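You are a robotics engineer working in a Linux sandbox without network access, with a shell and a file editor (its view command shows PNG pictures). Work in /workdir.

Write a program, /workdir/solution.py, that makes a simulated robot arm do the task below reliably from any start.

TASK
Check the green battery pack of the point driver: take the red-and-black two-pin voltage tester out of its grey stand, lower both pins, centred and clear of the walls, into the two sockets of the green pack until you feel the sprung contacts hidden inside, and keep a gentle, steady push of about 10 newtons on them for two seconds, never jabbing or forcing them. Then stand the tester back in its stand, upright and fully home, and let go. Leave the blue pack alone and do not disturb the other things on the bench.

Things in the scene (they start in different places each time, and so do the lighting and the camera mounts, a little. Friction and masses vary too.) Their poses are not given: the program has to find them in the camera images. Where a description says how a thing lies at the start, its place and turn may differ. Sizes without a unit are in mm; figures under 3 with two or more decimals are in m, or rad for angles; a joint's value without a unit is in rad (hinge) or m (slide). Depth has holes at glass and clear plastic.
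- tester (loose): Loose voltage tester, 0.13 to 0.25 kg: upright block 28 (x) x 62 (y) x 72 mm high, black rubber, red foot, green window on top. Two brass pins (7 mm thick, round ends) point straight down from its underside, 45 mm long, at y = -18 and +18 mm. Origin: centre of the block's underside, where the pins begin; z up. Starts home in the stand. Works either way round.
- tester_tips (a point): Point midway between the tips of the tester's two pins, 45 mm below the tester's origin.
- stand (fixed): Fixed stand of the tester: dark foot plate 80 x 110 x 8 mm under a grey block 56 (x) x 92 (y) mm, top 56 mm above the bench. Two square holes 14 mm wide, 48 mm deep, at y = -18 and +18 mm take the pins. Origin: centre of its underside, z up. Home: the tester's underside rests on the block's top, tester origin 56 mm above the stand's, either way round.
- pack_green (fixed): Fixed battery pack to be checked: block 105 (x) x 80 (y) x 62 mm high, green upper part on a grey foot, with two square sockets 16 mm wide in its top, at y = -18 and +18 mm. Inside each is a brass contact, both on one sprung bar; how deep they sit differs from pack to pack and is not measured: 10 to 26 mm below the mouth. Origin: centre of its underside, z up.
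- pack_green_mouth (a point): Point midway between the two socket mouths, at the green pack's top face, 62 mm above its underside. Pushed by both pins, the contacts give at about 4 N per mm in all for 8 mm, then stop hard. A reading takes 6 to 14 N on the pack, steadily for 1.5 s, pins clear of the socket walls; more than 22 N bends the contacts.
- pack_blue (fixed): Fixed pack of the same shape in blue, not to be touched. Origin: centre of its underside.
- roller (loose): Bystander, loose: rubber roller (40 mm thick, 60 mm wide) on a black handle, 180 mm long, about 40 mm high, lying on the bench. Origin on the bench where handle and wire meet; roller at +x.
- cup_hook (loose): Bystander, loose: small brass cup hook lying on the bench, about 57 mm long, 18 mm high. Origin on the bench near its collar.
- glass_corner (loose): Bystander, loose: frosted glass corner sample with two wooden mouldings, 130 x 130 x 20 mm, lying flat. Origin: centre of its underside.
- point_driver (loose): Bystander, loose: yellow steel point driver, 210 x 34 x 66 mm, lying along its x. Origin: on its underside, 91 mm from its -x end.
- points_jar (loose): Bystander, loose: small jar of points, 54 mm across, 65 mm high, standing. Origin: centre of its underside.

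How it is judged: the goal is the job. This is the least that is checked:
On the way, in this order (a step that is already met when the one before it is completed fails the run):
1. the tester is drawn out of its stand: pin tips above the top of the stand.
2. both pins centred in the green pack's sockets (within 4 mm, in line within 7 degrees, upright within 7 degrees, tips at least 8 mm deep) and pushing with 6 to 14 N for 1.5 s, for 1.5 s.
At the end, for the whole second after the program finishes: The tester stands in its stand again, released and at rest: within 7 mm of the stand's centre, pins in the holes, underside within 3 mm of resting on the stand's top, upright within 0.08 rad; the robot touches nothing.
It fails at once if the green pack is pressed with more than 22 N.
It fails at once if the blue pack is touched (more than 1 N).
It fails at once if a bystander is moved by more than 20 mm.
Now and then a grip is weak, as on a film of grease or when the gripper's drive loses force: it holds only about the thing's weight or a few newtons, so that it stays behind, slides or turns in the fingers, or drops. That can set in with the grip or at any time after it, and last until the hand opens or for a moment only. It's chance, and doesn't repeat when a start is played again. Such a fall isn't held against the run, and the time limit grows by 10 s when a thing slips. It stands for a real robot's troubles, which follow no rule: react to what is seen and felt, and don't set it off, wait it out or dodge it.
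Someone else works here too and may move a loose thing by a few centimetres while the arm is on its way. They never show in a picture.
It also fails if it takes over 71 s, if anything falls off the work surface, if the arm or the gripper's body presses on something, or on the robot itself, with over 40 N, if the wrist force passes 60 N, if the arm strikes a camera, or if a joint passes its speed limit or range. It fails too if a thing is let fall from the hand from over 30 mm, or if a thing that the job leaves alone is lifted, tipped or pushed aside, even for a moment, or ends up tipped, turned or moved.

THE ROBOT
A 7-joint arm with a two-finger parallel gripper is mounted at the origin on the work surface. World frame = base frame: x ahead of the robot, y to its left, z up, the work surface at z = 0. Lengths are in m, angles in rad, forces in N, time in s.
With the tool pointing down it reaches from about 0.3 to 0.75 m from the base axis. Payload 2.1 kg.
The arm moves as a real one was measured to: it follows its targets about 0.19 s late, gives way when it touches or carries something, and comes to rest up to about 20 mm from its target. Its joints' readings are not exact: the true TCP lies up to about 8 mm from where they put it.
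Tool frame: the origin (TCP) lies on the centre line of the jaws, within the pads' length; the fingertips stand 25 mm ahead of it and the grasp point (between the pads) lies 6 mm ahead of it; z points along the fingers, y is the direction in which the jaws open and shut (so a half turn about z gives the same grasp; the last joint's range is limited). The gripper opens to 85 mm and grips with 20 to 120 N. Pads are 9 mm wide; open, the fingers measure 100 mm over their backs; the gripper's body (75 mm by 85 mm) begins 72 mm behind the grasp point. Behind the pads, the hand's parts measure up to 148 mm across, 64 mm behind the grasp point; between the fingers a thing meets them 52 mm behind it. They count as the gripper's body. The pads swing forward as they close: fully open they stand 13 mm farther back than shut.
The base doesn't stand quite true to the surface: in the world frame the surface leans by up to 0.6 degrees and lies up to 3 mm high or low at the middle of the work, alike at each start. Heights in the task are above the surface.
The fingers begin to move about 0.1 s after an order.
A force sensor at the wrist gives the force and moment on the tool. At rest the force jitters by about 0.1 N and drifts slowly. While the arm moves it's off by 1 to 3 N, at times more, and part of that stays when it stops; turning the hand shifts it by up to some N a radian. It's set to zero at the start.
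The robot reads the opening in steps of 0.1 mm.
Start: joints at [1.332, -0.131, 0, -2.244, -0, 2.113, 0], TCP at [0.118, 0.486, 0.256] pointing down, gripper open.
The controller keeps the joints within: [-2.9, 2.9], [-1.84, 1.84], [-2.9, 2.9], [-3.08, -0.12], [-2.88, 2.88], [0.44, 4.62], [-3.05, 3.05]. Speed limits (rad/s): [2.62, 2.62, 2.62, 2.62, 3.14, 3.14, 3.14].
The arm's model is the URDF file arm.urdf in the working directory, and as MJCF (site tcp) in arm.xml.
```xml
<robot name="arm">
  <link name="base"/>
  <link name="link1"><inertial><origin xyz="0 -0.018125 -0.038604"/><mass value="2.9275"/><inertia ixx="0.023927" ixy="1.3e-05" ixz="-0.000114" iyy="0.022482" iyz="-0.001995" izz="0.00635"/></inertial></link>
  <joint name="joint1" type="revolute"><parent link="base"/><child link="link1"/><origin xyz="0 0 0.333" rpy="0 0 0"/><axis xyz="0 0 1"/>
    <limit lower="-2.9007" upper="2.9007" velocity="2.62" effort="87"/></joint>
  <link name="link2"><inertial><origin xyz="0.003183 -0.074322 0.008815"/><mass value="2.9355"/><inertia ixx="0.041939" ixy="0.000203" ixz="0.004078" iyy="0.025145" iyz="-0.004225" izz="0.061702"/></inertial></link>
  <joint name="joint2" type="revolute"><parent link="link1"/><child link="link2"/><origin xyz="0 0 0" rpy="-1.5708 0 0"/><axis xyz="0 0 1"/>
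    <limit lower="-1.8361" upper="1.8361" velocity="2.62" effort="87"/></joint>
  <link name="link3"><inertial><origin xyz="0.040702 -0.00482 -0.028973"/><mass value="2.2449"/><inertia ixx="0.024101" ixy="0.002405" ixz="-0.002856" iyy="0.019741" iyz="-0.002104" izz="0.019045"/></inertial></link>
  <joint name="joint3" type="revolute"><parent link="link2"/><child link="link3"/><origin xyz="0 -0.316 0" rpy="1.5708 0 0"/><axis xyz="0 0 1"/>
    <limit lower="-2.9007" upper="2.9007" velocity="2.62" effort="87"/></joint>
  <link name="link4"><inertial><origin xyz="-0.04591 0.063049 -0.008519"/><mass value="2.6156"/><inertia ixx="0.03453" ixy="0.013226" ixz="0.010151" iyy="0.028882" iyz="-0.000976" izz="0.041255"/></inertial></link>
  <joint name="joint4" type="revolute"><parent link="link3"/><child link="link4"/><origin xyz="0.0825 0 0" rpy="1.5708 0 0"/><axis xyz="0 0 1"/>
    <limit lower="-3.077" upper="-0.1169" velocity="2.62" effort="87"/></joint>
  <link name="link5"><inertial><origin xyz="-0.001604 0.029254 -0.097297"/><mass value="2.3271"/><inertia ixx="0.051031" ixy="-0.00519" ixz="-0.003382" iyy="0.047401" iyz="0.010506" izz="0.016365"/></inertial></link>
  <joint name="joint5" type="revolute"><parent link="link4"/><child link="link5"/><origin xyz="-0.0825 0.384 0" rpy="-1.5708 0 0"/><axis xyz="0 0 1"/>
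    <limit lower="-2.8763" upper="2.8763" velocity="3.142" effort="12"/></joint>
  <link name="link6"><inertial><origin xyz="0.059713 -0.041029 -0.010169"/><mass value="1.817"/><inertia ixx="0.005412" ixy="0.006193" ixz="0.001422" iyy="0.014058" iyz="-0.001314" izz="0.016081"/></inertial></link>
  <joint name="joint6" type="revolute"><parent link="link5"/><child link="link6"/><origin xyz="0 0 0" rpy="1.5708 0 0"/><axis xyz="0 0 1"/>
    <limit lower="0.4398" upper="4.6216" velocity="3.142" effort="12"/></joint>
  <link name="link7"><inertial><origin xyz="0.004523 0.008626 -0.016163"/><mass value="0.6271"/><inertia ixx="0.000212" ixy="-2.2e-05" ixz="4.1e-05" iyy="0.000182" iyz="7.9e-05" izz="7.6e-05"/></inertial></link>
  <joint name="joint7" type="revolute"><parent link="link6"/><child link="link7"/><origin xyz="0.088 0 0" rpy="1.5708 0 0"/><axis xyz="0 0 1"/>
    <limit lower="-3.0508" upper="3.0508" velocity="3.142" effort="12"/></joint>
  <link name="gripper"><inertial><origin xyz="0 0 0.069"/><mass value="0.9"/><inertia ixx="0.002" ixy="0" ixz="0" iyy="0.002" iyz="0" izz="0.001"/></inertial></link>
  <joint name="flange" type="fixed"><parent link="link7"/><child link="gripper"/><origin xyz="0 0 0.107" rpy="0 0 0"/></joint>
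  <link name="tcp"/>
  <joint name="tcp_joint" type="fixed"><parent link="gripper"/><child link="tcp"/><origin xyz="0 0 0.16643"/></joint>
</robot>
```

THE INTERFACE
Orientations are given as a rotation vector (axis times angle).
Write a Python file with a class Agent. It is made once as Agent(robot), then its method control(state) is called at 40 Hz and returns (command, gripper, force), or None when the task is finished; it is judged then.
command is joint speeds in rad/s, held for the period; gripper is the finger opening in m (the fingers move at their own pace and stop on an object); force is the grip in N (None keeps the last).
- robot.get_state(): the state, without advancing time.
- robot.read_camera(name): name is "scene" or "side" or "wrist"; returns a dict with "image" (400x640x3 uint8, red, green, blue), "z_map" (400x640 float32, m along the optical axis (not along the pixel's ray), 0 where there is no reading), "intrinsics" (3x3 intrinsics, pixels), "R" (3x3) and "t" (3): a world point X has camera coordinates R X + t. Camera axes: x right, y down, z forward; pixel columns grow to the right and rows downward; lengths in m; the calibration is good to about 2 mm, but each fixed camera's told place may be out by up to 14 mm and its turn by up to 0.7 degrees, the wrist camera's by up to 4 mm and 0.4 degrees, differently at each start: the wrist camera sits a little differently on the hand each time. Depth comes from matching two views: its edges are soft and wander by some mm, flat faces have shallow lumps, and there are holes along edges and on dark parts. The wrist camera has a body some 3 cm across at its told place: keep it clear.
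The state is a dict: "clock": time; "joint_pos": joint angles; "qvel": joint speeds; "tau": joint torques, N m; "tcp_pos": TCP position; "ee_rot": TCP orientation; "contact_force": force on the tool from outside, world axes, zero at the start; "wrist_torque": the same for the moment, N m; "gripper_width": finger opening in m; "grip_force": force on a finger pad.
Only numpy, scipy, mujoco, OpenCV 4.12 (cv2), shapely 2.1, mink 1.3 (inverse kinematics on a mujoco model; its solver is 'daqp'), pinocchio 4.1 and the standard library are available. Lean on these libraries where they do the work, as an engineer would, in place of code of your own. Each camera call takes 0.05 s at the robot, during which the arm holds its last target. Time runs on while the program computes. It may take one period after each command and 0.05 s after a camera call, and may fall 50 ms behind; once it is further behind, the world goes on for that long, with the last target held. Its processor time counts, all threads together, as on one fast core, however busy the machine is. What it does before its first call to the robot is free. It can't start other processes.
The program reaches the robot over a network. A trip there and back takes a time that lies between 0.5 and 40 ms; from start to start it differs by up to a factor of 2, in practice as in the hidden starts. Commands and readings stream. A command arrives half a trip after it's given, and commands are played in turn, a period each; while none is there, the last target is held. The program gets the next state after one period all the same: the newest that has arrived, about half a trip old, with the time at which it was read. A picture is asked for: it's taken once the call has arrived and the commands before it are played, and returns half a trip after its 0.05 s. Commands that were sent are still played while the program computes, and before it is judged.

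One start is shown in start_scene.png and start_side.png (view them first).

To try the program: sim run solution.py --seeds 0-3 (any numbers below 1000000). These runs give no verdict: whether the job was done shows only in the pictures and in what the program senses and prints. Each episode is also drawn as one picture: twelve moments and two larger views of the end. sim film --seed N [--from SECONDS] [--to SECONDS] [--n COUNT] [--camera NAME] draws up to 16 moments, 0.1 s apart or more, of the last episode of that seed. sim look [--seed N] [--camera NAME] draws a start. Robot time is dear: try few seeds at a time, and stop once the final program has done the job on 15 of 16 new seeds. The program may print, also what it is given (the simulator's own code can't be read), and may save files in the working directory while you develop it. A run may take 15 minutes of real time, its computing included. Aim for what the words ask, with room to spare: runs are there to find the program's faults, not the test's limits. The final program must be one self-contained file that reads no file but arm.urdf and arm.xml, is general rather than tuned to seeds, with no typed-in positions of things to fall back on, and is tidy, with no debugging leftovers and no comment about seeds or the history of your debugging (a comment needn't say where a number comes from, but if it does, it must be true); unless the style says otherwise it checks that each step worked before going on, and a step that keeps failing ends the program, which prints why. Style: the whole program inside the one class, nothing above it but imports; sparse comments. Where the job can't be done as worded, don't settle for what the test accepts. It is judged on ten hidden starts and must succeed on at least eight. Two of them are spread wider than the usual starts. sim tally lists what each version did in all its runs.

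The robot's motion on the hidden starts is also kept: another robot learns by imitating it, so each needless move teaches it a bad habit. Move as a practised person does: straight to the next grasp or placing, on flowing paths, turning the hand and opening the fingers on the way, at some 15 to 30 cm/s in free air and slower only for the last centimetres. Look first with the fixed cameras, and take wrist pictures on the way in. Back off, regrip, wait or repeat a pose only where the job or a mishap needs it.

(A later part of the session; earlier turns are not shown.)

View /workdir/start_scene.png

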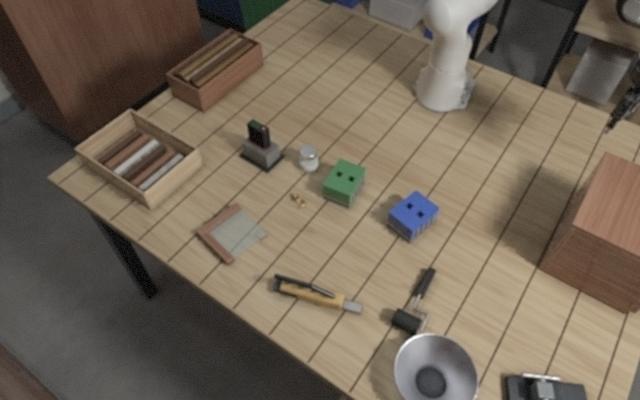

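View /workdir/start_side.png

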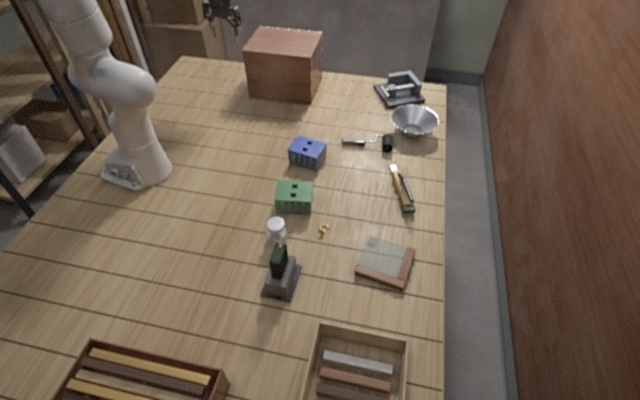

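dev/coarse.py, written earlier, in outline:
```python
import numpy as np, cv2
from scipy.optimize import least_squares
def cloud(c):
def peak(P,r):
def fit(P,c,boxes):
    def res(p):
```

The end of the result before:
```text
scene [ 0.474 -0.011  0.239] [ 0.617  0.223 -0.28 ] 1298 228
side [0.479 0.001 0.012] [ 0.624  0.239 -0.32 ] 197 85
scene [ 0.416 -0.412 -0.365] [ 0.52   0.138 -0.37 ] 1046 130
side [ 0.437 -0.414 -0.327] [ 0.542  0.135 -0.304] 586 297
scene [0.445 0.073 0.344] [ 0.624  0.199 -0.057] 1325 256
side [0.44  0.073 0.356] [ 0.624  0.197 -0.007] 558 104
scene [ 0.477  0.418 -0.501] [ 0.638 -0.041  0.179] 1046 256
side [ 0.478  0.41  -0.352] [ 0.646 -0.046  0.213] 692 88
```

```bash
cd /workdir; cat > dev/probe1.py <<'E'
import numpy as np, pickle, sys, mujoco, mink
sys.path.insert(0,'/workdir/dev')
import coarse
from scipy.spatial.transform import Rotation as Ro
class Agent:
    def __init__(s, robot):
        s.r=robot; s.m=mujoco.MjModel.from_xml_path('/workdir/arm.xml'); s.c=mink.Configuration(s.m)
        s.q=np.array([1.332,-0.131,0,-2.244,0,2.113,0]); s.c.update(s.q)
        s.t=mink.FrameTask('tcp','site',1,1); s.p=mink.PostureTask(s.m,[0,0,.05,0,0,0,0]); s.p.set_target(s.q)
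        s.g=s.run(); s.log=[]; s.pics=[]; s.w=.085; s.x=np.array([*s.c.get_transform_frame_to_world('tcp','site').translation(),1.332]); s.tag=''
    def control(s, st):
        s.st=st
        try: v=next(s.g)
        except StopIteration:
            pickle.dump((s.log,s.pics),open('/workdir/data/p1.pkl','wb')); return None
        s.log.append(dict(st,qt=s.q.copy(),x=s.x.copy(),tag=s.tag))
        return v,s.w,60
    def step(s,x):
        s.x=x; R=Ro.from_euler('z',x[3]).as_matrix()@np.diag([1,-1,-1.])
        s.t.set_target(mink.SE3.from_rotation_and_translation(mink.SO3.from_matrix(R),x[:3]))
        for i in range(2): s.c.integrate_inplace(mink.solve_ik(s.c,[s.t,s.p],1.,'daqp',1e-6,limits=[]),1.)
        v=(s.c.q-s.q)*40; s.q=s.c.q.copy(); return v
    def go(s,x,T,pic=0,lin=False):
        a=s.x.copy(); n=int(T*40)
        for i in range(1,n+1):
            u=i/n; yield s.step(a+(np.array(x)-a)*(u if lin else u**3*(10-15*u+6*u*u)))
            if pic and i%pic==0: s.pic()
    def pic(s): s.pics.append(dict(s.r.read_camera('wrist'),st=s.st,st2=s.r.get_state(),tag=s.tag))
    def run(s):
        st,pk,_,_=coarse.find(s.r.read_camera('scene')); print(st,pk)
        s.tag='a'; S=np.array([st[0],st[1],0,st[2]+np.pi/2]); P=np.array([pk[0],pk[1],0,pk[2]+np.pi/2]); Z=np.array([0,0,1,0])
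        yield from s.go(S+.25*Z,2.5,25); yield from s.go(s.x,1.); s.pic()
        s.tag='b';yield from s.go(S+.17*Z,1.); yield from s.go(s.x,1.); s.pic()
        s.tag='ramp'
        for d in np.eye(4)[:3]:
            yield from s.go(s.x+.012*d,1.2,lin=True); yield from s.go(s.x,.6); yield from s.go(s.x-.012*d,1.2,lin=True); yield from s.go(s.x,.6)
        s.tag='c'; e=np.r_[(S+.17*Z)[:3]-s.st['tcp_pos'],0]; print(e)
        yield from s.go(S+e+.112*Z,1.); yield from s.go(s.x,.6); s.pic()
        s.tag='grip'; s.w=0; yield from s.go(s.x,1.5); s.pic()
        s.tag='lift'; yield from s.go(s.x+.1*Z,1.5); yield from s.go(s.x,.6); s.pic()
        s.tag='carry'; yield from s.go(P+.21*Z,1.5,20); yield from s.go(s.x,1); s.pic()
        s.tag='hover'; yield from s.go(P+.185*Z,1.); yield from s.go(s.x,1); s.pic()
E
sim run dev/probe1.py --seeds 1; cat > dev/v2.py <<'E'
import numpy as np,pickle,cv2
np.set_printoptions(precision=1,suppress=True,linewidth=200)
log,pics=pickle.load(open('data/p1.pkl','rb'))
from scipy.spatial.transform import Rotation as Ro
for l in log[::6]:
    R=Ro.from_euler('z',l['x'][3]).as_matrix()@np.diag([1,-1,-1.])
    print('%.2f'%l['clock'],l['tag'],l['x'][:3]*1e3,(l['tcp_pos']-l['x'][:3])*1e3,np.degrees((Ro.from_rotvec(l['ee_rot'])*Ro.from_matrix(R).inv()).as_rotvec()),(l['joint_pos']-l['qt'])*1e3,l['contact_force'],'%.1f %.1f'%(l['gripper_width']*1e3,l['grip_force']))
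ims=[p['image'][...,::-1] for p in pics[1:]]
while len(ims)%3: ims.append(ims[0]*0)
cv2.imwrite('pics/w.png',np.vstack([np.hstack(ims[i:i+3]) for i in range(0,len(ims),3)]))
ims=[]
for c in pics[1:]:
    v,u=np.mgrid[:400,:640]; K=c['intrinsics']; z=c['z_map']
    P=np.stack([(u-K[0,2])/K[0,0]*z,(v-K[1,2])/K[1,1]*z,z],-1)
    W=(P-c['t'])@c['R']
    h=cv2.applyColorMap(np.clip((W[...,2]+.02)/.25*255,0,255).astype(np.uint8),cv2.COLORMAP_TURBO); h[z==0]=0; ims.append(h)
while len(ims)%3: ims.append(ims[0]*0)
cv2.imwrite('pics/h.png',np.vstack([np.hstack(ims[i:i+3]) for i in range(0,len(ims),3)]))
E
python dev/v2.py
```

View /workdir/pics/w.png

View /workdir/pics/h.png

```text
seed 1: ran (28.32 s, 0.12 s of it while the program computed)
  peaks (forces smoothed over 0.04 s; joint_speed as a share of its limit): {'wrist_N': 4.31, 'joint_speed': 0.43}
  printed:
    [0.44503088 0.07341557 0.34375571] [ 0.62430939  0.19913427 -0.05663204]
    [ 0.00411592 -0.00155428  0.00277565  0.        ]
seed 1 drawn, picture: /workdir/pics/film_5_1.png
1 run
0.00 a [118.3 485.8 256.2] [-0.6 -2.6 -4.3] [-0.5  0.1  0. ] [ 0.   3.6 -0.  -5.3  0.  -1.  -0. ] [0. 0. 0.] 85.4 0.0
0.33 a [119.3 484.6 256.1] [-1.6 -1.3 -4.3] [-0.5  0.1 -0.1] [ 2.6  6.5 -0.  -2.   0.  -1.3  4.4] [ 0.   0.1 -0. ] 85.1 0.0
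0.47 a [124.1 478.4 256. ] [-6.4  4.7 -4.2] [-0.6  0.1 -0.6] [15.  20.5 -0.  13.6  0.  -3.  25.5] [-0.   0.2  0.1] 85.0 0.0
0.62 a [134.8 465.  255.8] [-15.3  16.6  -5.2] [-0.7  0.2 -1.8] [39.  50.5 -0.  43.9 -0.  -5.9 70.3] [-0.3  0.7  0. ] 85.0 0.0
0.78 a [152.1 443.1 255.5] [-24.7  31.7  -7.9] [-1.1  0.3 -3. ] [ 68.5  91.9  -0.   81.4   0.   -9.1 120.5] [-0.4  1.4 -1.4] 85.0 0.0
0.98 a [176.  413.  255.1] [-26.5  40.2  -9.1] [-1.4  0.4 -3.9] [ 86.1 115.   -1.9  99.3   0.  -10.3 151.7] [0.9 0.2 0. ] 85.0 0.0
1.13 a [205.5 375.7 254.5] [-38.2  56.8  -8.1] [-1.5  0.5 -5. ] [133.6 139.1  -2.3 120.6   0.   -8.4 219.4] [-1.5  1.6 -0.4] 85.0 0.0
1.28 a [239.3 333.  253.9] [-44.4  67.9  -7.5] [-1.5  0.7 -5.9] [173.5 142.9  -3.1 118.9   0.   -3.9 273.7] [0.5 2.  0.6] 85.0 0.0
1.43 a [275.5 287.4 253.2] [-45.7  72.5  -6.8] [-1.2  0.8 -6.6] [202.  122.2  -6.9  96.    0.    0.  310.5] [ 3.6  2.8 -2. ] 85.0 0.0
1.64 a [312.1 241.2 252.5] [-33.4  55.3  -5.9] [-0.7  1.  -6.1] [169.5  64.8 -13.3  44.   -0.    0.1 263.8] [ 0.9  1.7 -1. ] 85.0 0.0
1.79 a [346.9 197.3 251.8] [-43.9  63.1  -5.3] [-0.5  1.  -6.5] [204.9  22.2 -14.5   8.7  -0.   -4.4 305.7] [-1.2  3.   0.6] 85.0 0.0
1.94 a [378.1 157.9 251.3] [-45.4  60.1  -4.9] [-0.3  1.  -6.2] [196.3 -19.6 -14.5 -25.9   0.  -11.2 292. ] [ 3.6  3.5 -1.2] 85.0 0.0
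2.09 a [403.9 125.3 250.8] [-44.3  46.4  -4.5] [-0.2  1.  -5.7] [156.6 -60.4 -14.5 -61.2   0.  -16.7 243.1] [ 2.6  1.1 -0.8] 85.0 0.0
2.31 a [423.5 100.6 250.4] [-31.8  20.1  -3.6] [ 0.1  0.8 -3.9] [ 77.9 -66.8 -14.5 -67.7  -0.  -12.2 132.9] [3.6 0.  0.9] 85.0 0.0
2.46 a [436.3  84.4 250.2] [-30.8  19.3  -4.4] [ 0.   0.9 -3.4] [ 71.8 -65.  -14.5 -69.4   0.  -10.3 118.3] [ 1.5  1.7 -0.5] 85.0 0.0
2.61 a [443.  76. 250.] [-24.4  13.   -4.9] [ 0.1  0.9 -2.5] [ 52.4 -49.6 -14.5 -57.2   0.   -8.   82.5] [1.7 2.1 0.8] 85.0 0.0
2.76 a [444.9  73.5 250. ] [-16.3   3.7  -5.6] [ 0.   1.  -1.7] [ 27.5 -28.3 -14.5 -38.4   0.   -7.5  44.2] [1.7 1.3 0.9] 85.0 0.0
2.97 a [445.   73.4 250. ] [-10.3  -1.4  -6.5] [ 0.   1.2 -1.1] [ 13.8  -9.4 -14.5 -22.2  -0.   -7.5  19.8] [ 1.5  1.9 -0.1] 85.0 0.0
3.12 a [445.   73.4 250. ] [-9.5 -1.  -6.6] [ 0.   1.2 -1. ] [ 13.7  -6.5 -13.8 -19.5   0.   -7.5  17.9] [ 1.9  2.2 -0.1] 85.0 0.0
3.27 a [445.   73.4 250. ] [-9.4 -0.8 -6.4] [ 0.   1.2 -0.9] [ 13.7  -6.5 -13.2 -19.2   0.   -7.5  17.6] [ 1.8  2.3 -0.2] 85.0 0.0
3.42 a [445.   73.4 250. ] [-9.4 -0.8 -6.4] [ 0.   1.2 -0.9] [ 13.7  -6.5 -13.2 -19.1  -0.   -7.5  17.5] [ 1.8  2.4 -0.1] 85.0 0.0
3.57 a [445.   73.4 250. ] [-9.4 -0.7 -6.4] [ 0.   1.2 -0.9] [ 13.7  -6.5 -13.2 -19.1  -0.   -7.4  17.4] [ 1.7  2.2 -0.3] 85.0 0.0
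3.72 a [445.   73.4 250. ] [-9.4 -0.7 -6.4] [ 0.   1.2 -0.9] [ 13.7  -6.5 -13.2 -19.1  -0.   -7.5  17.4] [ 1.7  2.2 -0.2] 85.0 0.0
3.87 a [445.   73.4 250. ] [-9.4 -0.7 -6.4] [ 0.   1.2 -0.9] [ 13.7  -6.5 -13.2 -19.1  -0.   -7.5  17.4] [ 1.7  2.3 -0.2] 85.0 0.0
4.08 b [445.   73.4 248.7] [-9.4 -0.7 -5.1] [ 0.   1.2 -0.9] [ 13.7  -7.9 -13.2 -17.1   0.  -11.   17.4] [ 1.7  2.3 -0.3] 85.0 0.0
4.22 b [445.   73.4 239.5] [-9.4 -0.7  4. ] [ 0.   1.2 -0.9] [ 13.7 -18.8 -13.1  -2.8   0.  -36.3  17.3] [ 1.7  2.2 -0.3] 85.0 0.0
4.38 b [445.   73.4 221.1] [-8.  -0.5 20.2] [ 0.   1.1 -0.9] [ 13.7 -36.8 -13.2  23.5   0.  -79.5  17.4] [1.8 2.1 0.9] 85.0 0.0
4.53 b [445.   73.4 198.9] [-5.7 -0.1 31.3] [ 0.   1.  -0.9] [  13.7  -50.8  -13.2   40.3    0.  -107.8   17.4] [3.2 2.6 0.8] 85.0 0.0
4.67 b [445.   73.4 180.5] [-5.2 -0.1 28.7] [-0.   1.  -0.9] [  13.7  -50.2  -13.2   34.8    0.  -103.2   17.3] [ 2.3  1.  -0.6] 85.0 0.0
4.83 b [445.   73.4 171.3] [-5.8 -0.2 15.3] [-0.1  1.3 -0.9] [ 13.7 -29.8 -13.2  19.    0.  -71.   17.2] [ 1.9  2.6 -1. ] 85.0 0.0
4.97 b [445.   73.4 170. ] [-6.2 -0.4  0.8] [-0.1  1.5 -0.9] [ 13.7  -2.5 -13.2   6.4   0.  -35.4  17.2] [ 1.5  1.6 -0.4] 85.0 0.0
5.12 b [445.   73.4 170. ] [-5.8 -0.3 -4.8] [-0.2  1.6 -0.9] [ 13.7  10.3 -13.2   3.9   0.  -21.8  17.1] [ 2.1  2.1 -0.2] 85.0 0.0
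5.28 b [445.   73.4 170. ] [-5.4 -0.3 -5. ] [-0.2  1.5 -0.9] [ 13.7  11.  -13.2   3.9   0.  -19.8  17.1] [2.1 2.4 0.2] 85.0 0.0
5.42 b [445.   73.4 170. ] [-5.2 -0.2 -4.9] [-0.2  1.5 -0.9] [ 13.7  10.9 -13.2   3.9   0.  -19.4  17.1] [1.9 2.4 0. ] 85.0 0.0
5.58 b [445.   73.4 170. ] [-5.2 -0.2 -4.9] [-0.2  1.5 -0.9] [ 13.7  10.9 -13.1   3.9   0.  -19.3  17.1] [1.8 2.3 0.1] 85.0 0.0
5.72 b [445.   73.4 170. ] [-5.2 -0.2 -4.9] [-0.2  1.5 -0.9] [ 13.7  11.  -13.1   3.9   0.  -19.3  17.1] [1.8 2.4 0.2] 85.0 0.0
5.88 b [445.   73.4 170. ] [-5.2 -0.2 -4.9] [-0.2  1.5 -0.9] [ 13.8  10.9 -13.1   3.9   0.  -19.3  17.1] [1.8 2.3 0.1] 85.0 0.0
6.09 ramp [445.8  73.4 170. ] [-6.  -0.2 -4.9] [-0.2  1.5 -0.9] [ 14.    8.8 -13.2   1.6  -0.  -19.1  17.4] [1.8 2.4 0. ] 85.0 0.0
6.24 ramp [447.3  73.4 170. ] [-7.4 -0.2 -4.9] [-0.2  1.5 -0.9] [ 14.5   4.6 -13.1  -3.2   0.  -18.3  17.8] [1.7 2.4 0.2] 85.0 0.0
6.39 ramp [448.8  73.4 170. ] [-8.6 -0.2 -4.8] [-0.1  1.4 -0.9] [ 15.    0.3 -13.2  -7.9   0.  -16.9  18.2] [1.4 2.4 0.1] 85.0 0.0
6.54 ramp [450.3  73.4 170. ] [-9.8 -0.1 -4.7] [-0.1  1.4 -0.9] [ 15.6  -3.9 -13.1 -12.6   0.  -15.3  18.6] [ 1.7  2.4 -0. ] 85.0 0.0
6.69 ramp [451.8  73.4 170. ] [-11.   -0.1  -4.6] [-0.1  1.3 -0.9] [ 16.1  -8.2 -13.2 -17.3   0.  -13.7  18.9] [1.7 2.3 0.3] 85.0 0.0
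6.84 ramp [453.3  73.4 170. ] [-12.2  -0.1  -4.5] [-0.1  1.3 -0.9] [ 16.4 -12.4 -13.2 -21.9   0.  -12.3  19.1] [ 1.7  2.5 -0.4] 85.0 0.0
6.99 ramp [454.8  73.4 170. ] [-12.8  -0.2  -4.2] [-0.1  1.2 -0.9] [ 16.4 -15.3 -13.2 -24.6   0.  -11.7  19.1] [ 2.   2.3 -0.1] 85.0 0.0
7.14 ramp [456.3  73.4 170. ] [-12.9  -0.3  -4. ] [-0.1  1.2 -0.9] [ 16.4 -16.4 -13.2 -25.5  -0.  -11.1  19. ] [1.7 2.2 0. ] 85.0 0.0
7.29 ramp [457.   73.4 170. ] [-12.1  -0.3  -4.1] [-0.1  1.1 -0.9] [ 16.1 -14.3 -13.2 -23.3   0.  -10.9  18.7] [ 1.6  1.6 -0.2] 85.0 0.0
7.44 ramp [457.   73.4 170. ] [-10.8  -0.3  -4.2] [-0.1  1.1 -0.9] [ 15.6 -10.2 -13.2 -19.2   0.  -10.9  18.3] [1.4 2.1 0.1] 85.0 0.0
7.59 ramp [457.   73.4 170. ] [-10.2  -0.2  -4.4] [-0.1  1.2 -0.9] [ 15.5  -8.1 -13.1 -17.4   0.  -10.9  18.2] [ 1.4  2.1 -0.2] 85.0 0.0
7.74 ramp [457.   73.4 170. ] [-10.1  -0.2  -4.5] [-0.1  1.2 -0.9] [ 15.5  -7.6 -13.2 -17.    0.  -10.9  18.2] [1.7 2.1 0. ] 85.0 0.0
7.89 ramp [456.3  73.4 170. ] [-9.4 -0.2 -4.5] [-0.1  1.2 -0.9] [ 15.3  -5.4 -13.2 -14.6   0.  -11.1  17.9] [ 1.7  2.  -0.1] 85.0 0.0
8.04 ramp [454.8  73.4 170. ] [-7.9 -0.2 -4.5] [-0.1  1.2 -0.9] [ 14.8  -1.2 -13.2  -9.8   0.  -11.7  17.4] [ 1.6  1.9 -0. ] 85.0 0.0
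8.19 ramp [453.3  73.4 170. ] [-6.4 -0.2 -4.5] [-0.1  1.2 -0.9] [ 14.2   3.  -13.2  -5.    0.  -12.2  16.9] [ 1.6  2.2 -0.1] 85.0 0.0
8.34 ramp [451.8  73.4 170. ] [-4.9 -0.2 -4.5] [-0.1  1.2 -0.9] [ 13.7   7.2 -13.2  -0.3   0.  -12.8  16.4] [ 1.8  2.  -0. ] 85.0 0.0
8.49 ramp [450.3  73.4 170. ] [-3.4 -0.2 -4.5] [-0.1  1.2 -0.9] [ 13.2  11.5 -13.2   4.4   0.  -13.3  15.8] [ 1.8  2.1 -0.1] 85.0 0.0
8.64 ramp [448.8  73.4 170. ] [-1.9 -0.2 -4.5] [-0.1  1.2 -0.9] [ 12.7  15.7 -13.2   9.2   0.  -13.7  15.3] [1.6 2.  0. ] 85.0 0.0
8.79 ramp [447.3  73.4 170. ] [-0.5 -0.2 -4.6] [-0.1  1.2 -0.9] [ 12.1  19.9 -13.   13.7   0.  -14.3  14.8] [1.8 2.2 0. ] 85.0 0.0
8.94 ramp [445.8  73.4 170. ] [ 0.3 -0.1 -5.1] [-0.1  1.2 -0.9] [ 11.6  24.2 -12.7  17.   -0.  -14.7  14.3] [ 1.4  2.1 -0.3] 85.0 0.0
9.09 ramp [445.   73.4 170. ] [ 0.1 -0.2 -6. ] [-0.1  1.4 -0.9] [ 11.3  26.3 -12.3  17.3   0.  -14.9  14. ] [ 1.8  1.9 -0.4] 85.0 0.0
9.24 ramp [445.   73.4 170. ] [-0.8 -0.2 -6.7] [-0.2  1.5 -0.8] [ 11.3  26.3 -12.1  15.5   0.  -14.9  14. ] [ 1.9  2.2 -0. ] 85.0 0.0
9.39 ramp [445.   73.4 170. ] [-1.  -0.2 -6.9] [-0.2  1.5 -0.8] [ 11.3  26.3 -12.   15.1   0.  -14.9  13.9] [ 1.7  2.3 -0.1] 85.0 0.0
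9.54 ramp [445.   73.4 170. ] [-1.  -0.2 -6.9] [-0.2  1.5 -0.8] [ 11.3  26.3 -12.   15.1  -0.  -14.9  14. ] [ 1.9  2.3 -0.2] 85.0 0.0
9.69 ramp [445.   74.2 170. ] [-1.  -1.  -6.9] [-0.2  1.5 -0.8] [  9.7  25.9 -12.   14.7   0.  -14.9  12.3] [ 1.9  2.3 -0.1] 85.0 0.0
9.84 ramp [445.   75.7 170. ] [-1.1 -2.3 -6.9] [-0.2  1.5 -0.8] [  6.4  25.2 -11.7  13.9  -0.  -14.8   9.1] [1.8 2.1 0.1] 85.0 0.0
9.99 ramp [445.   77.2 170. ] [-1.2 -3.2 -6.9] [-0.2  1.5 -0.7] [  3.1  24.5 -10.2  13.1   0.  -14.7   5.8] [ 1.5  2.1 -0.5] 85.0 0.0
10.14 ramp [445.   78.7 170. ] [-1.3 -3.9 -6.9] [-0.2  1.5 -0.6] [ -0.2  23.8  -8.2  12.3   0.  -14.7   2.5] [2.1 1.8 0.1] 85.0 0.0
10.29 ramp [445.   80.2 170. ] [-1.4 -4.6 -6.9] [-0.2  1.5 -0.5] [ -3.4  23.   -6.3  11.5  -0.  -14.5  -0.8] [ 2.3  1.8 -0.2] 85.0 0.0
10.44 ramp [445.   81.7 170. ] [-1.6 -5.3 -6.9] [-0.2  1.5 -0.4] [ -6.7  22.2  -4.5  10.6  -0.  -14.5  -4. ] [2.  2.  0.2] 85.0 0.0
10.59 ramp [445.   83.2 170. ] [-1.7 -6.  -6.9] [-0.2  1.5 -0.3] [ -9.6  21.5  -3.    9.8   0.  -14.4  -7.3] [ 2.1  2.2 -0.3] 85.0 0.0
10.74 ramp [445.   84.7 170. ] [-1.9 -6.4 -6.9] [-0.2  1.5 -0.2] [-10.7  20.6  -2.6   8.9   0.  -14.3 -10.5] [ 2.1  2.1 -0.2] 85.0 0.0
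10.89 ramp [445.   85.4 170. ] [-2.1 -5.9 -6.9] [-0.2  1.5  0. ] [ -9.5  20.3  -2.6   8.4   0.  -14.3 -12.2] [ 2.1  2.3 -0.2] 85.0 0.0
11.04 ramp [445.   85.4 170. ] [-2.3 -4.7 -6.9] [-0.2  1.5  0.2] [ -6.9  20.2  -2.6   8.4  -0.  -14.3 -12.2] [ 1.9  2.2 -0.1] 85.0 0.0
11.19 ramp [445.   85.4 170. ] [-2.4 -4.5 -6.9] [-0.2  1.5  0.2] [ -6.4  20.2  -2.6   8.4  -0.  -14.3 -12.2] [ 2.1  2.3 -0.4] 85.0 0.0
11.34 ramp [445.   85.4 170. ] [-2.4 -4.5 -6.9] [-0.2  1.5  0.2] [ -6.4  20.2  -2.6   8.4   0.  -14.2 -12.2] [ 2.   2.2 -0.5] 85.0 0.0
11.49 ramp [445.   84.7 170. ] [-2.4 -3.8 -6.9] [-0.2  1.5  0.2] [ -4.8  20.6  -2.6   8.9   0.  -14.3 -10.6] [ 2.1  2.2 -0.5] 85.0 0.0
11.64 ramp [445.   83.2 170. ] [-2.4 -2.3 -6.9] [-0.2  1.5  0.2] [ -1.5  21.4  -2.6   9.7   0.  -14.4  -7.3] [ 2.2  2.2 -0.4] 85.0 0.0
11.79 ramp [445.   81.7 170. ] [-2.4 -0.8 -6.9] [-0.2  1.5  0.2] [  1.7  22.3  -2.6  10.6   0.  -14.5  -4. ] [ 2.1  2.2 -0.5] 85.0 0.0
11.94 ramp [445.   80.2 170. ] [-2.4  0.7 -6.9] [-0.2  1.5  0.2] [  5.   23.   -2.6  11.5  -0.  -14.6  -0.8] [ 2.1  2.2 -0.4] 85.0 0.0
12.09 ramp [445.   78.7 170. ] [-2.4  2.2 -6.9] [-0.2  1.5  0.2] [  8.3  23.8  -2.6  12.3   0.  -14.7   2.5] [ 2.2  2.1 -0.4] 85.0 0.0
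12.24 ramp [445.   77.2 170. ] [-2.3  3.5 -6.9] [-0.2  1.5  0.1] [ 10.9  24.5  -2.6  13.1   0.  -14.8   5.8] [ 2.   2.4 -0.1] 85.0 0.0
12.39 ramp [445.   75.7 170. ] [-2.1  3.8 -6.9] [-0.2  1.5 -0. ] [ 11.6  25.2  -2.6  13.9   0.  -14.8   9.1] [ 2.1  1.9 -0.3] 85.0 0.0
12.54 ramp [445.   74.2 170. ] [-1.9  3.9 -6.9] [-0.2  1.5 -0.2] [ 11.6  26.   -2.6  14.7  -0.  -14.9  12.3] [1.6 2.3 0.3] 85.0 0.0
12.69 ramp [445.   73.4 170. ] [-1.6  3.3 -6.9] [-0.2  1.5 -0.4] [ 10.3  26.3  -2.6  15.1   0.  -14.9  14. ] [1.5 2.5 0.4] 85.0 0.0
12.84 ramp [445.   73.4 170. ] [-1.4  2.2 -6.9] [-0.2  1.5 -0.5] [  7.9  26.3  -2.6  15.1   0.  -14.9  14. ] [ 1.9  2.3 -0.1] 85.0 0.0
12.99 ramp [445.   73.4 170. ] [-1.4  2.  -6.9] [-0.2  1.5 -0.5] [  7.4  26.3  -2.6  15.1   0.  -14.9  14. ] [ 1.9  2.3 -0.1] 85.0 0.0
13.14 ramp [445.   73.4 170. ] [-1.4  2.  -6.9] [-0.2  1.5 -0.5] [  7.3  26.3  -2.6  15.1   0.  -14.9  14. ] [ 1.8  2.3 -0. ] 85.0 0.0
13.29 ramp [445.   73.4 170.8] [-1.4  2.  -7.6] [-0.2  1.5 -0.5] [  7.4  27.7  -2.6  14.4   0.  -12.8  14. ] [ 1.8  2.3 -0.1] 85.0 0.0
13.44 ramp [445.   73.4 172.2] [-1.4  2.  -9.1] [-0.2  1.5 -0.5] [ 7.4 30.5 -2.6 12.9  0.  -8.5 14. ] [ 1.7  2.2 -0.2] 85.0 0.0
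13.59 ramp [445.   73.4 173.8] [ -1.3   2.  -10.5] [-0.2  1.5 -0.5] [ 7.3 33.  -2.6 11.5  0.  -4.2 13.9] [ 1.8  2.  -0.2] 85.0 0.0
13.74 ramp [445.   73.4 175.3] [ -1.    2.1 -11.2] [-0.2  1.4 -0.5] [ 7.4 33.9 -2.6  9.9  0.   0.  14. ] [ 2.   2.2 -0.2] 85.0 0.0
13.89 ramp [445.   73.4 176.8] [ -0.6   2.2 -11.3] [-0.2  1.2 -0.5] [ 7.4 33.7 -2.6  8.4 -0.   4.3 14. ] [ 1.8  2.  -0.6] 85.0 0.0
14.04 ramp [445.   73.4 178.3] [ -0.    2.2 -11.4] [-0.2  1.  -0.5] [ 7.4 33.3 -2.6  6.9 -0.   8.5 14. ] [ 1.9  2.  -0. ] 85.0 0.0
14.19 ramp [445.   73.4 179.8] [  0.4   2.3 -11.6] [-0.1  0.9 -0.5] [ 7.4 33.1 -2.6  5.3  0.  12.8 14. ] [2.3 2.  0.3] 85.0 0.0
14.34 ramp [445.   73.4 181.3] [  0.9   2.4 -11.9] [-0.1  0.7 -0.5] [ 7.4 33.  -2.6  3.7  0.1 17.1 14. ] [1.5 2.1 0.1] 85.0 0.0
14.49 ramp [445.   73.4 182. ] [  1.3   2.5 -11.4] [-0.1  0.5 -0.5] [ 7.4 31.6 -2.6  2.9  0.  19.1 14. ] [ 1.5  2.4 -0.4] 85.0 0.0
14.64 ramp [445.   73.4 182. ] [  1.6   2.5 -10.3] [-0.1  0.4 -0.5] [ 7.4 29.1 -2.6  2.9  0.  18.6 14. ] [ 1.7  2.5 -0.1] 85.0 0.0
14.79 ramp [445.   73.4 182. ] [ 1.6  2.5 -9.9] [-0.   0.4 -0.5] [ 7.4 28.1 -2.6  2.9  0.  18.1 14. ] [ 1.9  2.1 -0.1] 85.0 0.0
14.94 ramp [445.   73.4 182. ] [ 1.6  2.5 -9.9] [-0.   0.4 -0.5] [ 7.3 28.  -2.6  2.9  0.  18.1 14. ] [ 1.7  2.3 -0.3] 85.0 0.0
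15.09 ramp [445.   73.4 181.3] [ 1.6  2.5 -9.1] [-0.   0.4 -0.5] [ 7.4 26.7 -2.6  3.7  0.  15.9 14. ] [ 1.8  2.2 -0.1] 85.0 0.0
15.24 ramp [445.   73.4 179.8] [ 1.6  2.5 -7.6] [-0.   0.4 -0.5] [ 7.4 24.  -2.6  5.3  0.  11.7 14. ] [ 1.9  2.3 -0.2] 85.0 0.0
15.39 ramp [445.   73.4 178.3] [ 1.6  2.5 -6.1] [-0.   0.4 -0.5] [ 7.3 21.3 -2.6  6.9  0.   7.4 14. ] [ 1.8  2.2 -0.2] 85.0 0.0
15.54 ramp [445.   73.4 176.8] [ 1.4  2.5 -4.8] [-0.1  0.4 -0.5] [ 7.3 18.6 -2.6  7.9  0.   3.2 14. ] [ 1.7  2.2 -0.3] 85.0 0.0
15.69 ramp [445.   73.4 175.3] [ 0.6  2.4 -4. ] [-0.1  0.5 -0.5] [ 7.4 15.9 -2.6  7.8  0.  -1.1 14. ] [ 1.7  2.2 -0.5] 85.0 0.0
15.84 ramp [445.   73.4 173.8] [-0.4  2.2 -3.3] [-0.1  0.6 -0.5] [ 7.3 13.1 -2.6  7.3  0.  -5.3 14. ] [ 1.5  2.  -0.4] 85.0 0.0
15.99 ramp [445.   73.4 172.2] [-1.3  2.  -2.6] [-0.1  0.7 -0.5] [ 7.3 10.3 -2.6  6.8 -0.  -9.6 13.9] [ 1.5  1.9 -0.2] 85.0 0.0
16.14 ramp [445.   73.4 170.8] [-2.2  1.9 -1.9] [-0.1  0.9 -0.5] [  7.3   7.5  -2.6   6.4   0.  -13.9  14. ] [ 1.5  1.8 -0.2] 85.0 0.0
16.29 ramp [445.   73.4 170. ] [-3.2  1.7 -2. ] [-0.1  1.  -0.5] [  7.4   6.2  -2.6   5.2  -0.  -16.   14. ] [1.8 2.4 0. ] 85.0 0.0
16.44 ramp [445.   73.4 170. ] [-3.9  1.6 -2.6] [-0.2  1.  -0.5] [  7.4   6.1  -2.6   3.6  -0.  -16.   13.9] [ 1.7  2.  -0.1] 85.0 0.0
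16.59 ramp [445.   73.4 170. ] [-4.1  1.6 -2.7] [-0.2  1.1 -0.5] [  7.4   6.1  -2.6   3.3   0.  -16.   14. ] [ 1.7  2.  -0.2] 85.0 0.0
16.74 ramp [445.   73.4 170. ] [-4.1  1.6 -2.8] [-0.2  1.1 -0.5] [  7.4   6.2  -2.6   3.3   0.  -16.   13.9] [ 1.8  2.1 -0. ] 85.0 0.0
16.89 c [445.   73.4 169.8] [-4.1  1.6 -2.6] [-0.2  1.1 -0.5] [  7.4   5.7  -2.6   3.4   0.  -16.6  14. ] [ 1.8  2.1 -0.1] 85.0 0.0
17.04 c [445.4  73.3 165.6] [-4.5  1.7  1.5] [-0.2  1.1 -0.5] [  7.7  -3.   -2.6   6.4   0.  -28.3  14.3] [ 1.7  1.9 -0.1] 85.0 0.0
17.19 c [446.2  73.  154.8] [-5.8  1.9 11.2] [-0.2  1.2 -0.5] [  8.7 -24.7  -2.6  12.3  -0.  -57.5  15.3] [ 1.8  2.8 -0.3] 85.0 0.0
17.34 c [447.3  72.6 139.8] [-6.8  2.2 20.2] [-0.2  1.1 -0.5] [  9.7 -47.7  -2.6  14.    0.  -80.8  16.6] [ 1.7  1.5 -1.1] 85.0 0.0
17.49 c [448.3  72.2 125.7] [-7.5  2.2 21.8] [-0.2  1.  -0.6] [  9.9 -55.8  -2.5   9.6  -0.  -83.7  17.9] [ 2.1  1.7 -0.2] 85.0 0.0
17.64 c [449.   71.9 117. ] [-7.6  1.9 14.8] [-0.2  1.1 -0.7] [  9.5 -41.9  -2.6   3.9   0.  -65.7  18.6] [ 1.   2.1 -0.7] 85.0 0.0
17.79 c [449.1  71.9 114.8] [-7.2  1.6  3.9] [-0.2  1.3 -0.7] [  8.7 -14.7  -2.6   1.5   0.  -39.4  18.8] [ 2.1  2.2 -0.7] 85.0 0.0
17.94 c [449.1  71.9 114.8] [-6.7  1.5 -3.1] [-0.2  1.4 -0.8] [  8.1   3.7  -2.6   1.5   0.  -23.4  18.8] [ 2.2  2.3 -0.8] 85.0 0.0
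18.09 c [449.1  71.9 114.8] [-6.5  1.5 -4.2] [-0.2  1.4 -0.8] [  8.1   6.9  -2.6   1.5   0.  -20.1  18.8] [1.9 2.  0. ] 85.0 0.0
18.24 c [449.1  71.9 114.8] [-6.4  1.5 -4.2] [-0.2  1.4 -0.8] [  8.1   6.9  -2.6   1.5  -0.  -19.5  18.8] [ 1.7  2.  -0. ] 85.0 0.0
18.39 c [449.1  71.9 114.8] [-6.4  1.5 -4.2] [-0.2  1.4 -0.8] [  8.1   6.9  -2.6   1.5  -0.  -19.4  18.8] [ 1.8  1.9 -0.2] 85.0 0.0
18.60 grip [449.1  71.9 114.8] [-6.4  1.5 -4.2] [-0.2  1.4 -0.8] [  8.1   6.9  -2.6   1.5  -0.  -19.3  18.8] [ 1.6  2.  -0.1] 85.0 0.0
18.75 grip [449.1  71.9 114.8] [-6.3  1.5 -4.2] [-0.2  1.4 -0.8] [  8.1   6.9  -2.6   1.5  -0.  -19.3  18.8] [ 1.8  1.8 -0.1] 65.4 0.0
18.90 grip [449.1  71.9 114.8] [-6.3  1.5 -4.2] [-0.2  1.4 -0.8] [  8.1   6.9  -2.6   1.5  -0.  -19.3  18.8] [ 1.8  1.8 -0.1] 42.8 0.0
19.05 grip [449.1  71.9 114.8] [-4.9  1.8 -3.2] [-0.2  1.1 -0.8] [  8.1   6.   -2.5   2.2   0.  -16.1  18.8] [ 2.4  1.9 -1.8] 26.6 58.2
19.20 grip [449.1  71.9 114.8] [-5.   1.6 -3.5] [-0.2  1.2 -0.8] [  7.8   6.4  -2.4   2.   -0.  -16.   18.7] [1.3 2.1 1.5] 26.6 58.7
19.35 grip [449.1  71.9 114.8] [-5.1  1.6 -3.5] [-0.2  1.2 -0.8] [  7.8   6.4  -2.5   2.    0.  -16.   18.7] [1.3 2.2 1.3] 26.6 58.7
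19.50 grip [449.1  71.9 114.8] [-5.1  1.6 -3.5] [-0.2  1.2 -0.8] [  7.8   6.4  -2.4   2.    0.  -16.   18.7] [1.2 2.1 1.4] 26.6 58.7
19.65 grip [449.1  71.9 114.8] [-5.1  1.6 -3.5] [-0.2  1.2 -0.8] [  7.8   6.4  -2.5   2.    0.  -16.   18.7] [1.4 2.1 1.3] 26.6 58.7
19.80 grip [449.1  71.9 114.8] [-5.1  1.7 -3.5] [-0.2  1.2 -0.8] [  7.8   6.4  -2.4   2.    0.  -16.   18.8] [1.3 2.  1.4] 26.6 58.7
19.95 grip [449.1  71.9 114.8] [-5.1  1.6 -3.5] [-0.2  1.2 -0.8] [  7.8   6.4  -2.4   2.   -0.  -16.   18.7] [1.3 2.1 1.4] 26.6 58.7
20.16 lift [449.1  71.9 115.3] [-5.1  1.6 -4. ] [-0.2  1.2 -0.8] [  7.8   7.6  -2.4   1.7  -0.  -14.6  18.7] [1.3 2.2 1.3] 26.6 58.7
20.31 lift [449.1  71.9 119.4] [-5.1  1.6 -8.1] [-0.2  1.2 -0.8] [ 7.8 17.1 -2.5 -0.4 -0.  -3.  18.7] [1.3 2.1 1.3] 26.6 58.7
20.46 lift [449.1  71.9 128.9] [ -5.    1.6 -17.6] [-0.2  1.1 -0.8] [ 7.8 38.6 -2.4 -5.9  0.  24.1 18.7] [ 1.7  2.1 -0.6] 26.6 58.7
20.61 lift [449.1  71.9 143.7] [ -4.7   1.7 -31.7] [-0.2  1.1 -0.8] [  7.8  68.9  -2.4 -15.8   0.   65.8  18.8] [ 1.5  1.2 -3.1] 26.6 58.3
20.76 lift [449.1  71.9 161.7] [ -3.9   1.8 -43. ] [-0.2  1.  -0.8] [  7.8  91.3  -2.4 -25.2  -0.   98.5  18.7] [ 1.5  1.6 -3.6] 26.6 58.3
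20.91 lift [449.1  71.9 180.1] [ -2.5   2.1 -45.8] [-0.2  1.  -0.8] [  7.8  94.6  -2.4 -29.3  -0.  106.1  18.7] [ 0.8  1.2 -3.2] 26.6 58.3
21.06 lift [449.1  71.9 196.2] [ -1.4   2.3 -41.8] [-0.1  0.9 -0.8] [  7.8  82.2  -2.4 -30.6   0.   97.2  18.7] [ 1.5  1.6 -2.3] 26.6 58.3
21.21 lift [449.1  71.9 207.6] [ -1.3   2.3 -34.1] [-0.1  0.7 -0.8] [  7.8  62.7  -2.4 -29.    0.   78.7  18.7] [ 1.1  2.2 -2.8] 26.6 58.3
21.36 lift [449.1  71.9 213.5] [ -1.7   2.3 -25.1] [-0.1  0.6 -0.8] [  7.8  42.9  -2.4 -24.1   0.   56.2  18.7] [ 1.7  1.8 -2.2] 26.6 58.3
21.51 lift [449.1  71.9 214.8] [ -2.2   2.2 -17.5] [-0.1  0.5 -0.8] [  7.8  28.   -2.4 -18.4   0.   36.8  18.7] [ 1.4  2.2 -2.7] 26.6 58.3
21.66 lift [449.1  71.9 214.8] [ -2.6   2.1 -14.5] [-0.1  0.5 -0.8] [  7.8  21.8  -2.4 -16.1  -0.   28.3  18.7] [ 1.8  2.2 -2.1] 26.6 58.3
21.81 lift [449.1  71.9 214.8] [ -3.    2.  -14.4] [-0.1  0.6 -0.8] [  7.8  21.5  -2.5 -16.1  -0.   27.   18.7] [ 1.9  2.  -2.3] 26.6 58.3
21.96 lift [449.1  71.9 214.8] [ -3.    2.  -14.5] [-0.1  0.6 -0.8] [  7.8  21.5  -2.4 -16.1   0.   26.7  18.8] [ 1.8  2.1 -2.4] 26.6 58.3
22.11 lift [449.1  71.9 214.8] [ -3.    2.  -14.5] [-0.1  0.6 -0.8] [  7.8  21.5  -2.5 -16.1   0.   26.6  18.7] [ 1.8  2.2 -2.5] 26.6 58.3
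22.32 carry [450.   72.5 214.8] [ -4.    1.4 -14.5] [-0.1  0.6 -0.7] [  6.7  18.5  -2.4 -19.2   0.   26.7  15.6] [ 1.8  2.2 -2.6] 26.6 58.3
22.48 carry [457.2  77.7 214.6] [-11.1  -3.8 -14.2] [-0.1  0.6  0.3] [ -1.9  -5.4  -2.4 -43.6   0.   27.4  -9.3] [ 1.9  2.2 -2.5] 26.6 58.3
22.62 carry [474.   89.9 214.1] [-26.  -15.7 -12.3] [-0.   0.4  2.5] [-21.  -60.3  -2.4 -98.6   0.   30.9 -66.5] [ 0.8  1.9 -2.3] 26.6 58.3
22.83 carry [499.8 108.7 213.4] [-36.8 -26.8  -6.8] [ 0.1 -0.2  3.8] [ -36.7 -112.3   -2.4 -148.3    0.    40.1 -105.7] [ 1.8  2.1 -1.3] 26.6 58.3
22.98 carry [531.3 131.5 212.5] [-52.2 -37.   -5.4] [ 0.1 -0.4  5.9] [ -45.9 -164.3   -2.1 -215.4    0.    57.6 -151.1] [ 1.8  1.2 -1. ] 26.6 58.3
23.13 carry [563.6 155.  211.7] [-60.7 -42.1  -4. ] [ 0.1 -0.5  6.7] [ -45.9 -195.6   -1.7 -264.8    0.    78.  -165.2] [-0.1  1.2 -4.2] 26.6 58.3
23.28 carry [591.8 175.5 210.9] [-58.6 -39.4  -3.1] [ 0.1 -0.6  6.5] [ -37.8 -193.5   -0.5 -274.4    0.    91.  -151.5] [ 0.5  1.9 -1.1] 26.6 58.4
23.49 carry [611.8 190.  210.3] [-40.2 -25.3  -6.7] [ 0.1 -0.3  4.6] [ -21.2 -130.1    0.6 -206.8   -0.    82.8 -101.6] [ 1.8 -0.4 -3.9] 26.6 58.4
23.64 carry [622.  197.5 210.1] [-30.6 -19.7  -9.9] [ 0.  -0.   3.4] [ -16.   -94.7    0.6 -166.6    0.    72.7  -74. ] [ 0.2  1.  -3.1] 26.6 58.4
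23.79 carry [624.3 199.1 210. ] [-17.2 -11.2 -11.1] [-0.   0.1  1.8] [  -9.2  -47.8    0.6 -101.1   -0.    52.4  -40.5] [ 1.8  0.2 -1.8] 26.6 58.4
24.01 carry [624.3 199.1 210. ] [ -6.8  -5.2 -12.6] [-0.   0.2  0.8] [ -5.2  -9.6   0.6 -47.4   0.   34.3 -19.1] [ 1.2  1.5 -2.5] 26.6 58.4
24.16 carry [624.3 199.1 210. ] [ -5.3  -4.8 -12.5] [-0.1  0.3  0.7] [ -5.1  -4.1   0.6 -38.5  -0.   29.7 -16.5] [ 0.6  0.5 -2.2] 26.6 58.4
24.31 carry [624.3 199.1 210. ] [ -5.1  -4.7 -11.8] [-0.1  0.3  0.6] [ -5.2  -3.8   0.6 -36.3   0.   27.5 -15.7] [ 0.8  0.6 -2.2] 26.6 58.4
24.46 carry [624.3 199.1 210. ] [ -5.   -4.7 -11.6] [-0.1  0.3  0.6] [ -5.1  -3.8   0.6 -35.7   0.   26.9 -15.6] [ 0.6  0.8 -2.3] 26.6 58.4
24.61 carry [624.3 199.1 210. ] [ -5.   -4.7 -11.6] [-0.1  0.3  0.6] [ -5.1  -3.8   0.6 -35.6   0.   26.8 -15.5] [ 0.8  0.7 -2.3] 26.6 58.4
24.76 carry [624.3 199.1 210. ] [ -5.1  -4.7 -11.6] [-0.1  0.3  0.6] [ -5.1  -3.8   0.6 -35.7   0.   26.7 -15.5] [ 0.7  0.8 -2.4] 26.6 58.4
24.91 hover [624.3 199.1 210. ] [ -5.1  -4.7 -11.6] [-0.1  0.3  0.6] [ -5.1  -3.8   0.6 -35.7   0.   26.7 -15.5] [ 0.7  0.7 -2.4] 26.6 58.4
25.12 hover [624.3 199.1 209. ] [ -5.1  -4.7 -10.6] [-0.1  0.3  0.6] [ -5.2  -4.8   0.6 -34.4   0.   24.5 -15.4] [ 0.7  0.7 -2.3] 26.6 58.4
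25.27 hover [624.3 199.1 205.1] [-5.1 -4.7 -6.8] [-0.1  0.3  0.6] [ -5.1  -8.4   0.6 -29.6   0.   16.  -15.5] [ 0.9  0.7 -2.1] 26.6 58.4
25.42 hover [624.3 199.1 198.7] [-5.4 -4.8 -2. ] [-0.1  0.4  0.6] [ -5.2 -12.3   0.6 -22.2  -0.    2.1 -15.4] [ 0.6  0.8 -1.8] 26.6 58.4
25.57 hover [624.3 199.1 191.9] [-6.3 -5.1  0.5] [-0.2  0.8  0.6] [ -5.1 -12.7   0.6 -14.6  -0.  -12.4 -15.4] [ 1.   0.8 -2.2] 26.6 58.3
25.72 hover [624.3 199.1 187. ] [-7.5 -5.5 -0.8] [-0.4  1.3  0.6] [ -5.2  -8.2   0.6  -9.4   0.  -22.7 -15.4] [ 1.2  0.1 -2.8] 26.6 58.3
25.87 hover [624.3 199.1 185.1] [-7.5 -5.4 -4.9] [-0.5  1.5  0.6] [ -5.1  -0.4   0.7  -7.5  -0.  -21.1 -15.4] [ 1.1  1.1 -2.7] 26.6 58.3
26.02 hover [624.3 199.1 185. ] [-7.  -5.3 -8.6] [-0.5  1.6  0.6] [ -5.1   6.1   0.6  -7.4  -0.  -15.8 -15.4] [ 1.1  0.5 -2.4] 26.6 58.3
26.17 hover [624.3 199.1 185. ] [-6.9 -5.2 -9.6] [-0.5  1.6  0.6] [ -5.1   7.8   0.6  -7.4   0.  -14.3 -15.4] [ 0.9  0.5 -2.6] 26.6 58.3
26.32 hover [624.3 199.1 185. ] [-6.8 -5.2 -9.6] [-0.5  1.6  0.6] [ -5.1   7.8   0.6  -7.4   0.  -13.9 -15.4] [ 1.1  0.4 -2.6] 26.6 58.3
26.47 hover [624.3 199.1 185. ] [-6.8 -5.2 -9.6] [-0.5  1.6  0.6] [ -5.1   7.8   0.6  -7.4   0.  -13.8 -15.4] [ 1.   0.5 -2.7] 26.6 58.3
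26.62 hover [624.3 199.1 185. ] [-6.7 -5.2 -9.6] [-0.5  1.6  0.6] [ -5.2   7.8   0.6  -7.4  -0.  -13.8 -15.4] [ 1.1  0.5 -2.6] 26.6 58.3
26.77 hover [624.3 199.1 185. ] [-6.8 -5.2 -9.6] [-0.5  1.6  0.6] [ -5.2   7.8   0.6  -7.4  -0.  -13.9 -15.4] [ 1.   0.4 -2.5] 26.6 58.3
26.92 hover [624.3 199.1 185. ] [-6.7 -5.2 -9.5] [-0.5  1.6  0.6] [ -5.2   7.8   0.6  -7.3   0.  -13.8 -15.4] [ 1.   0.4 -2.5] 26.6 58.3
```

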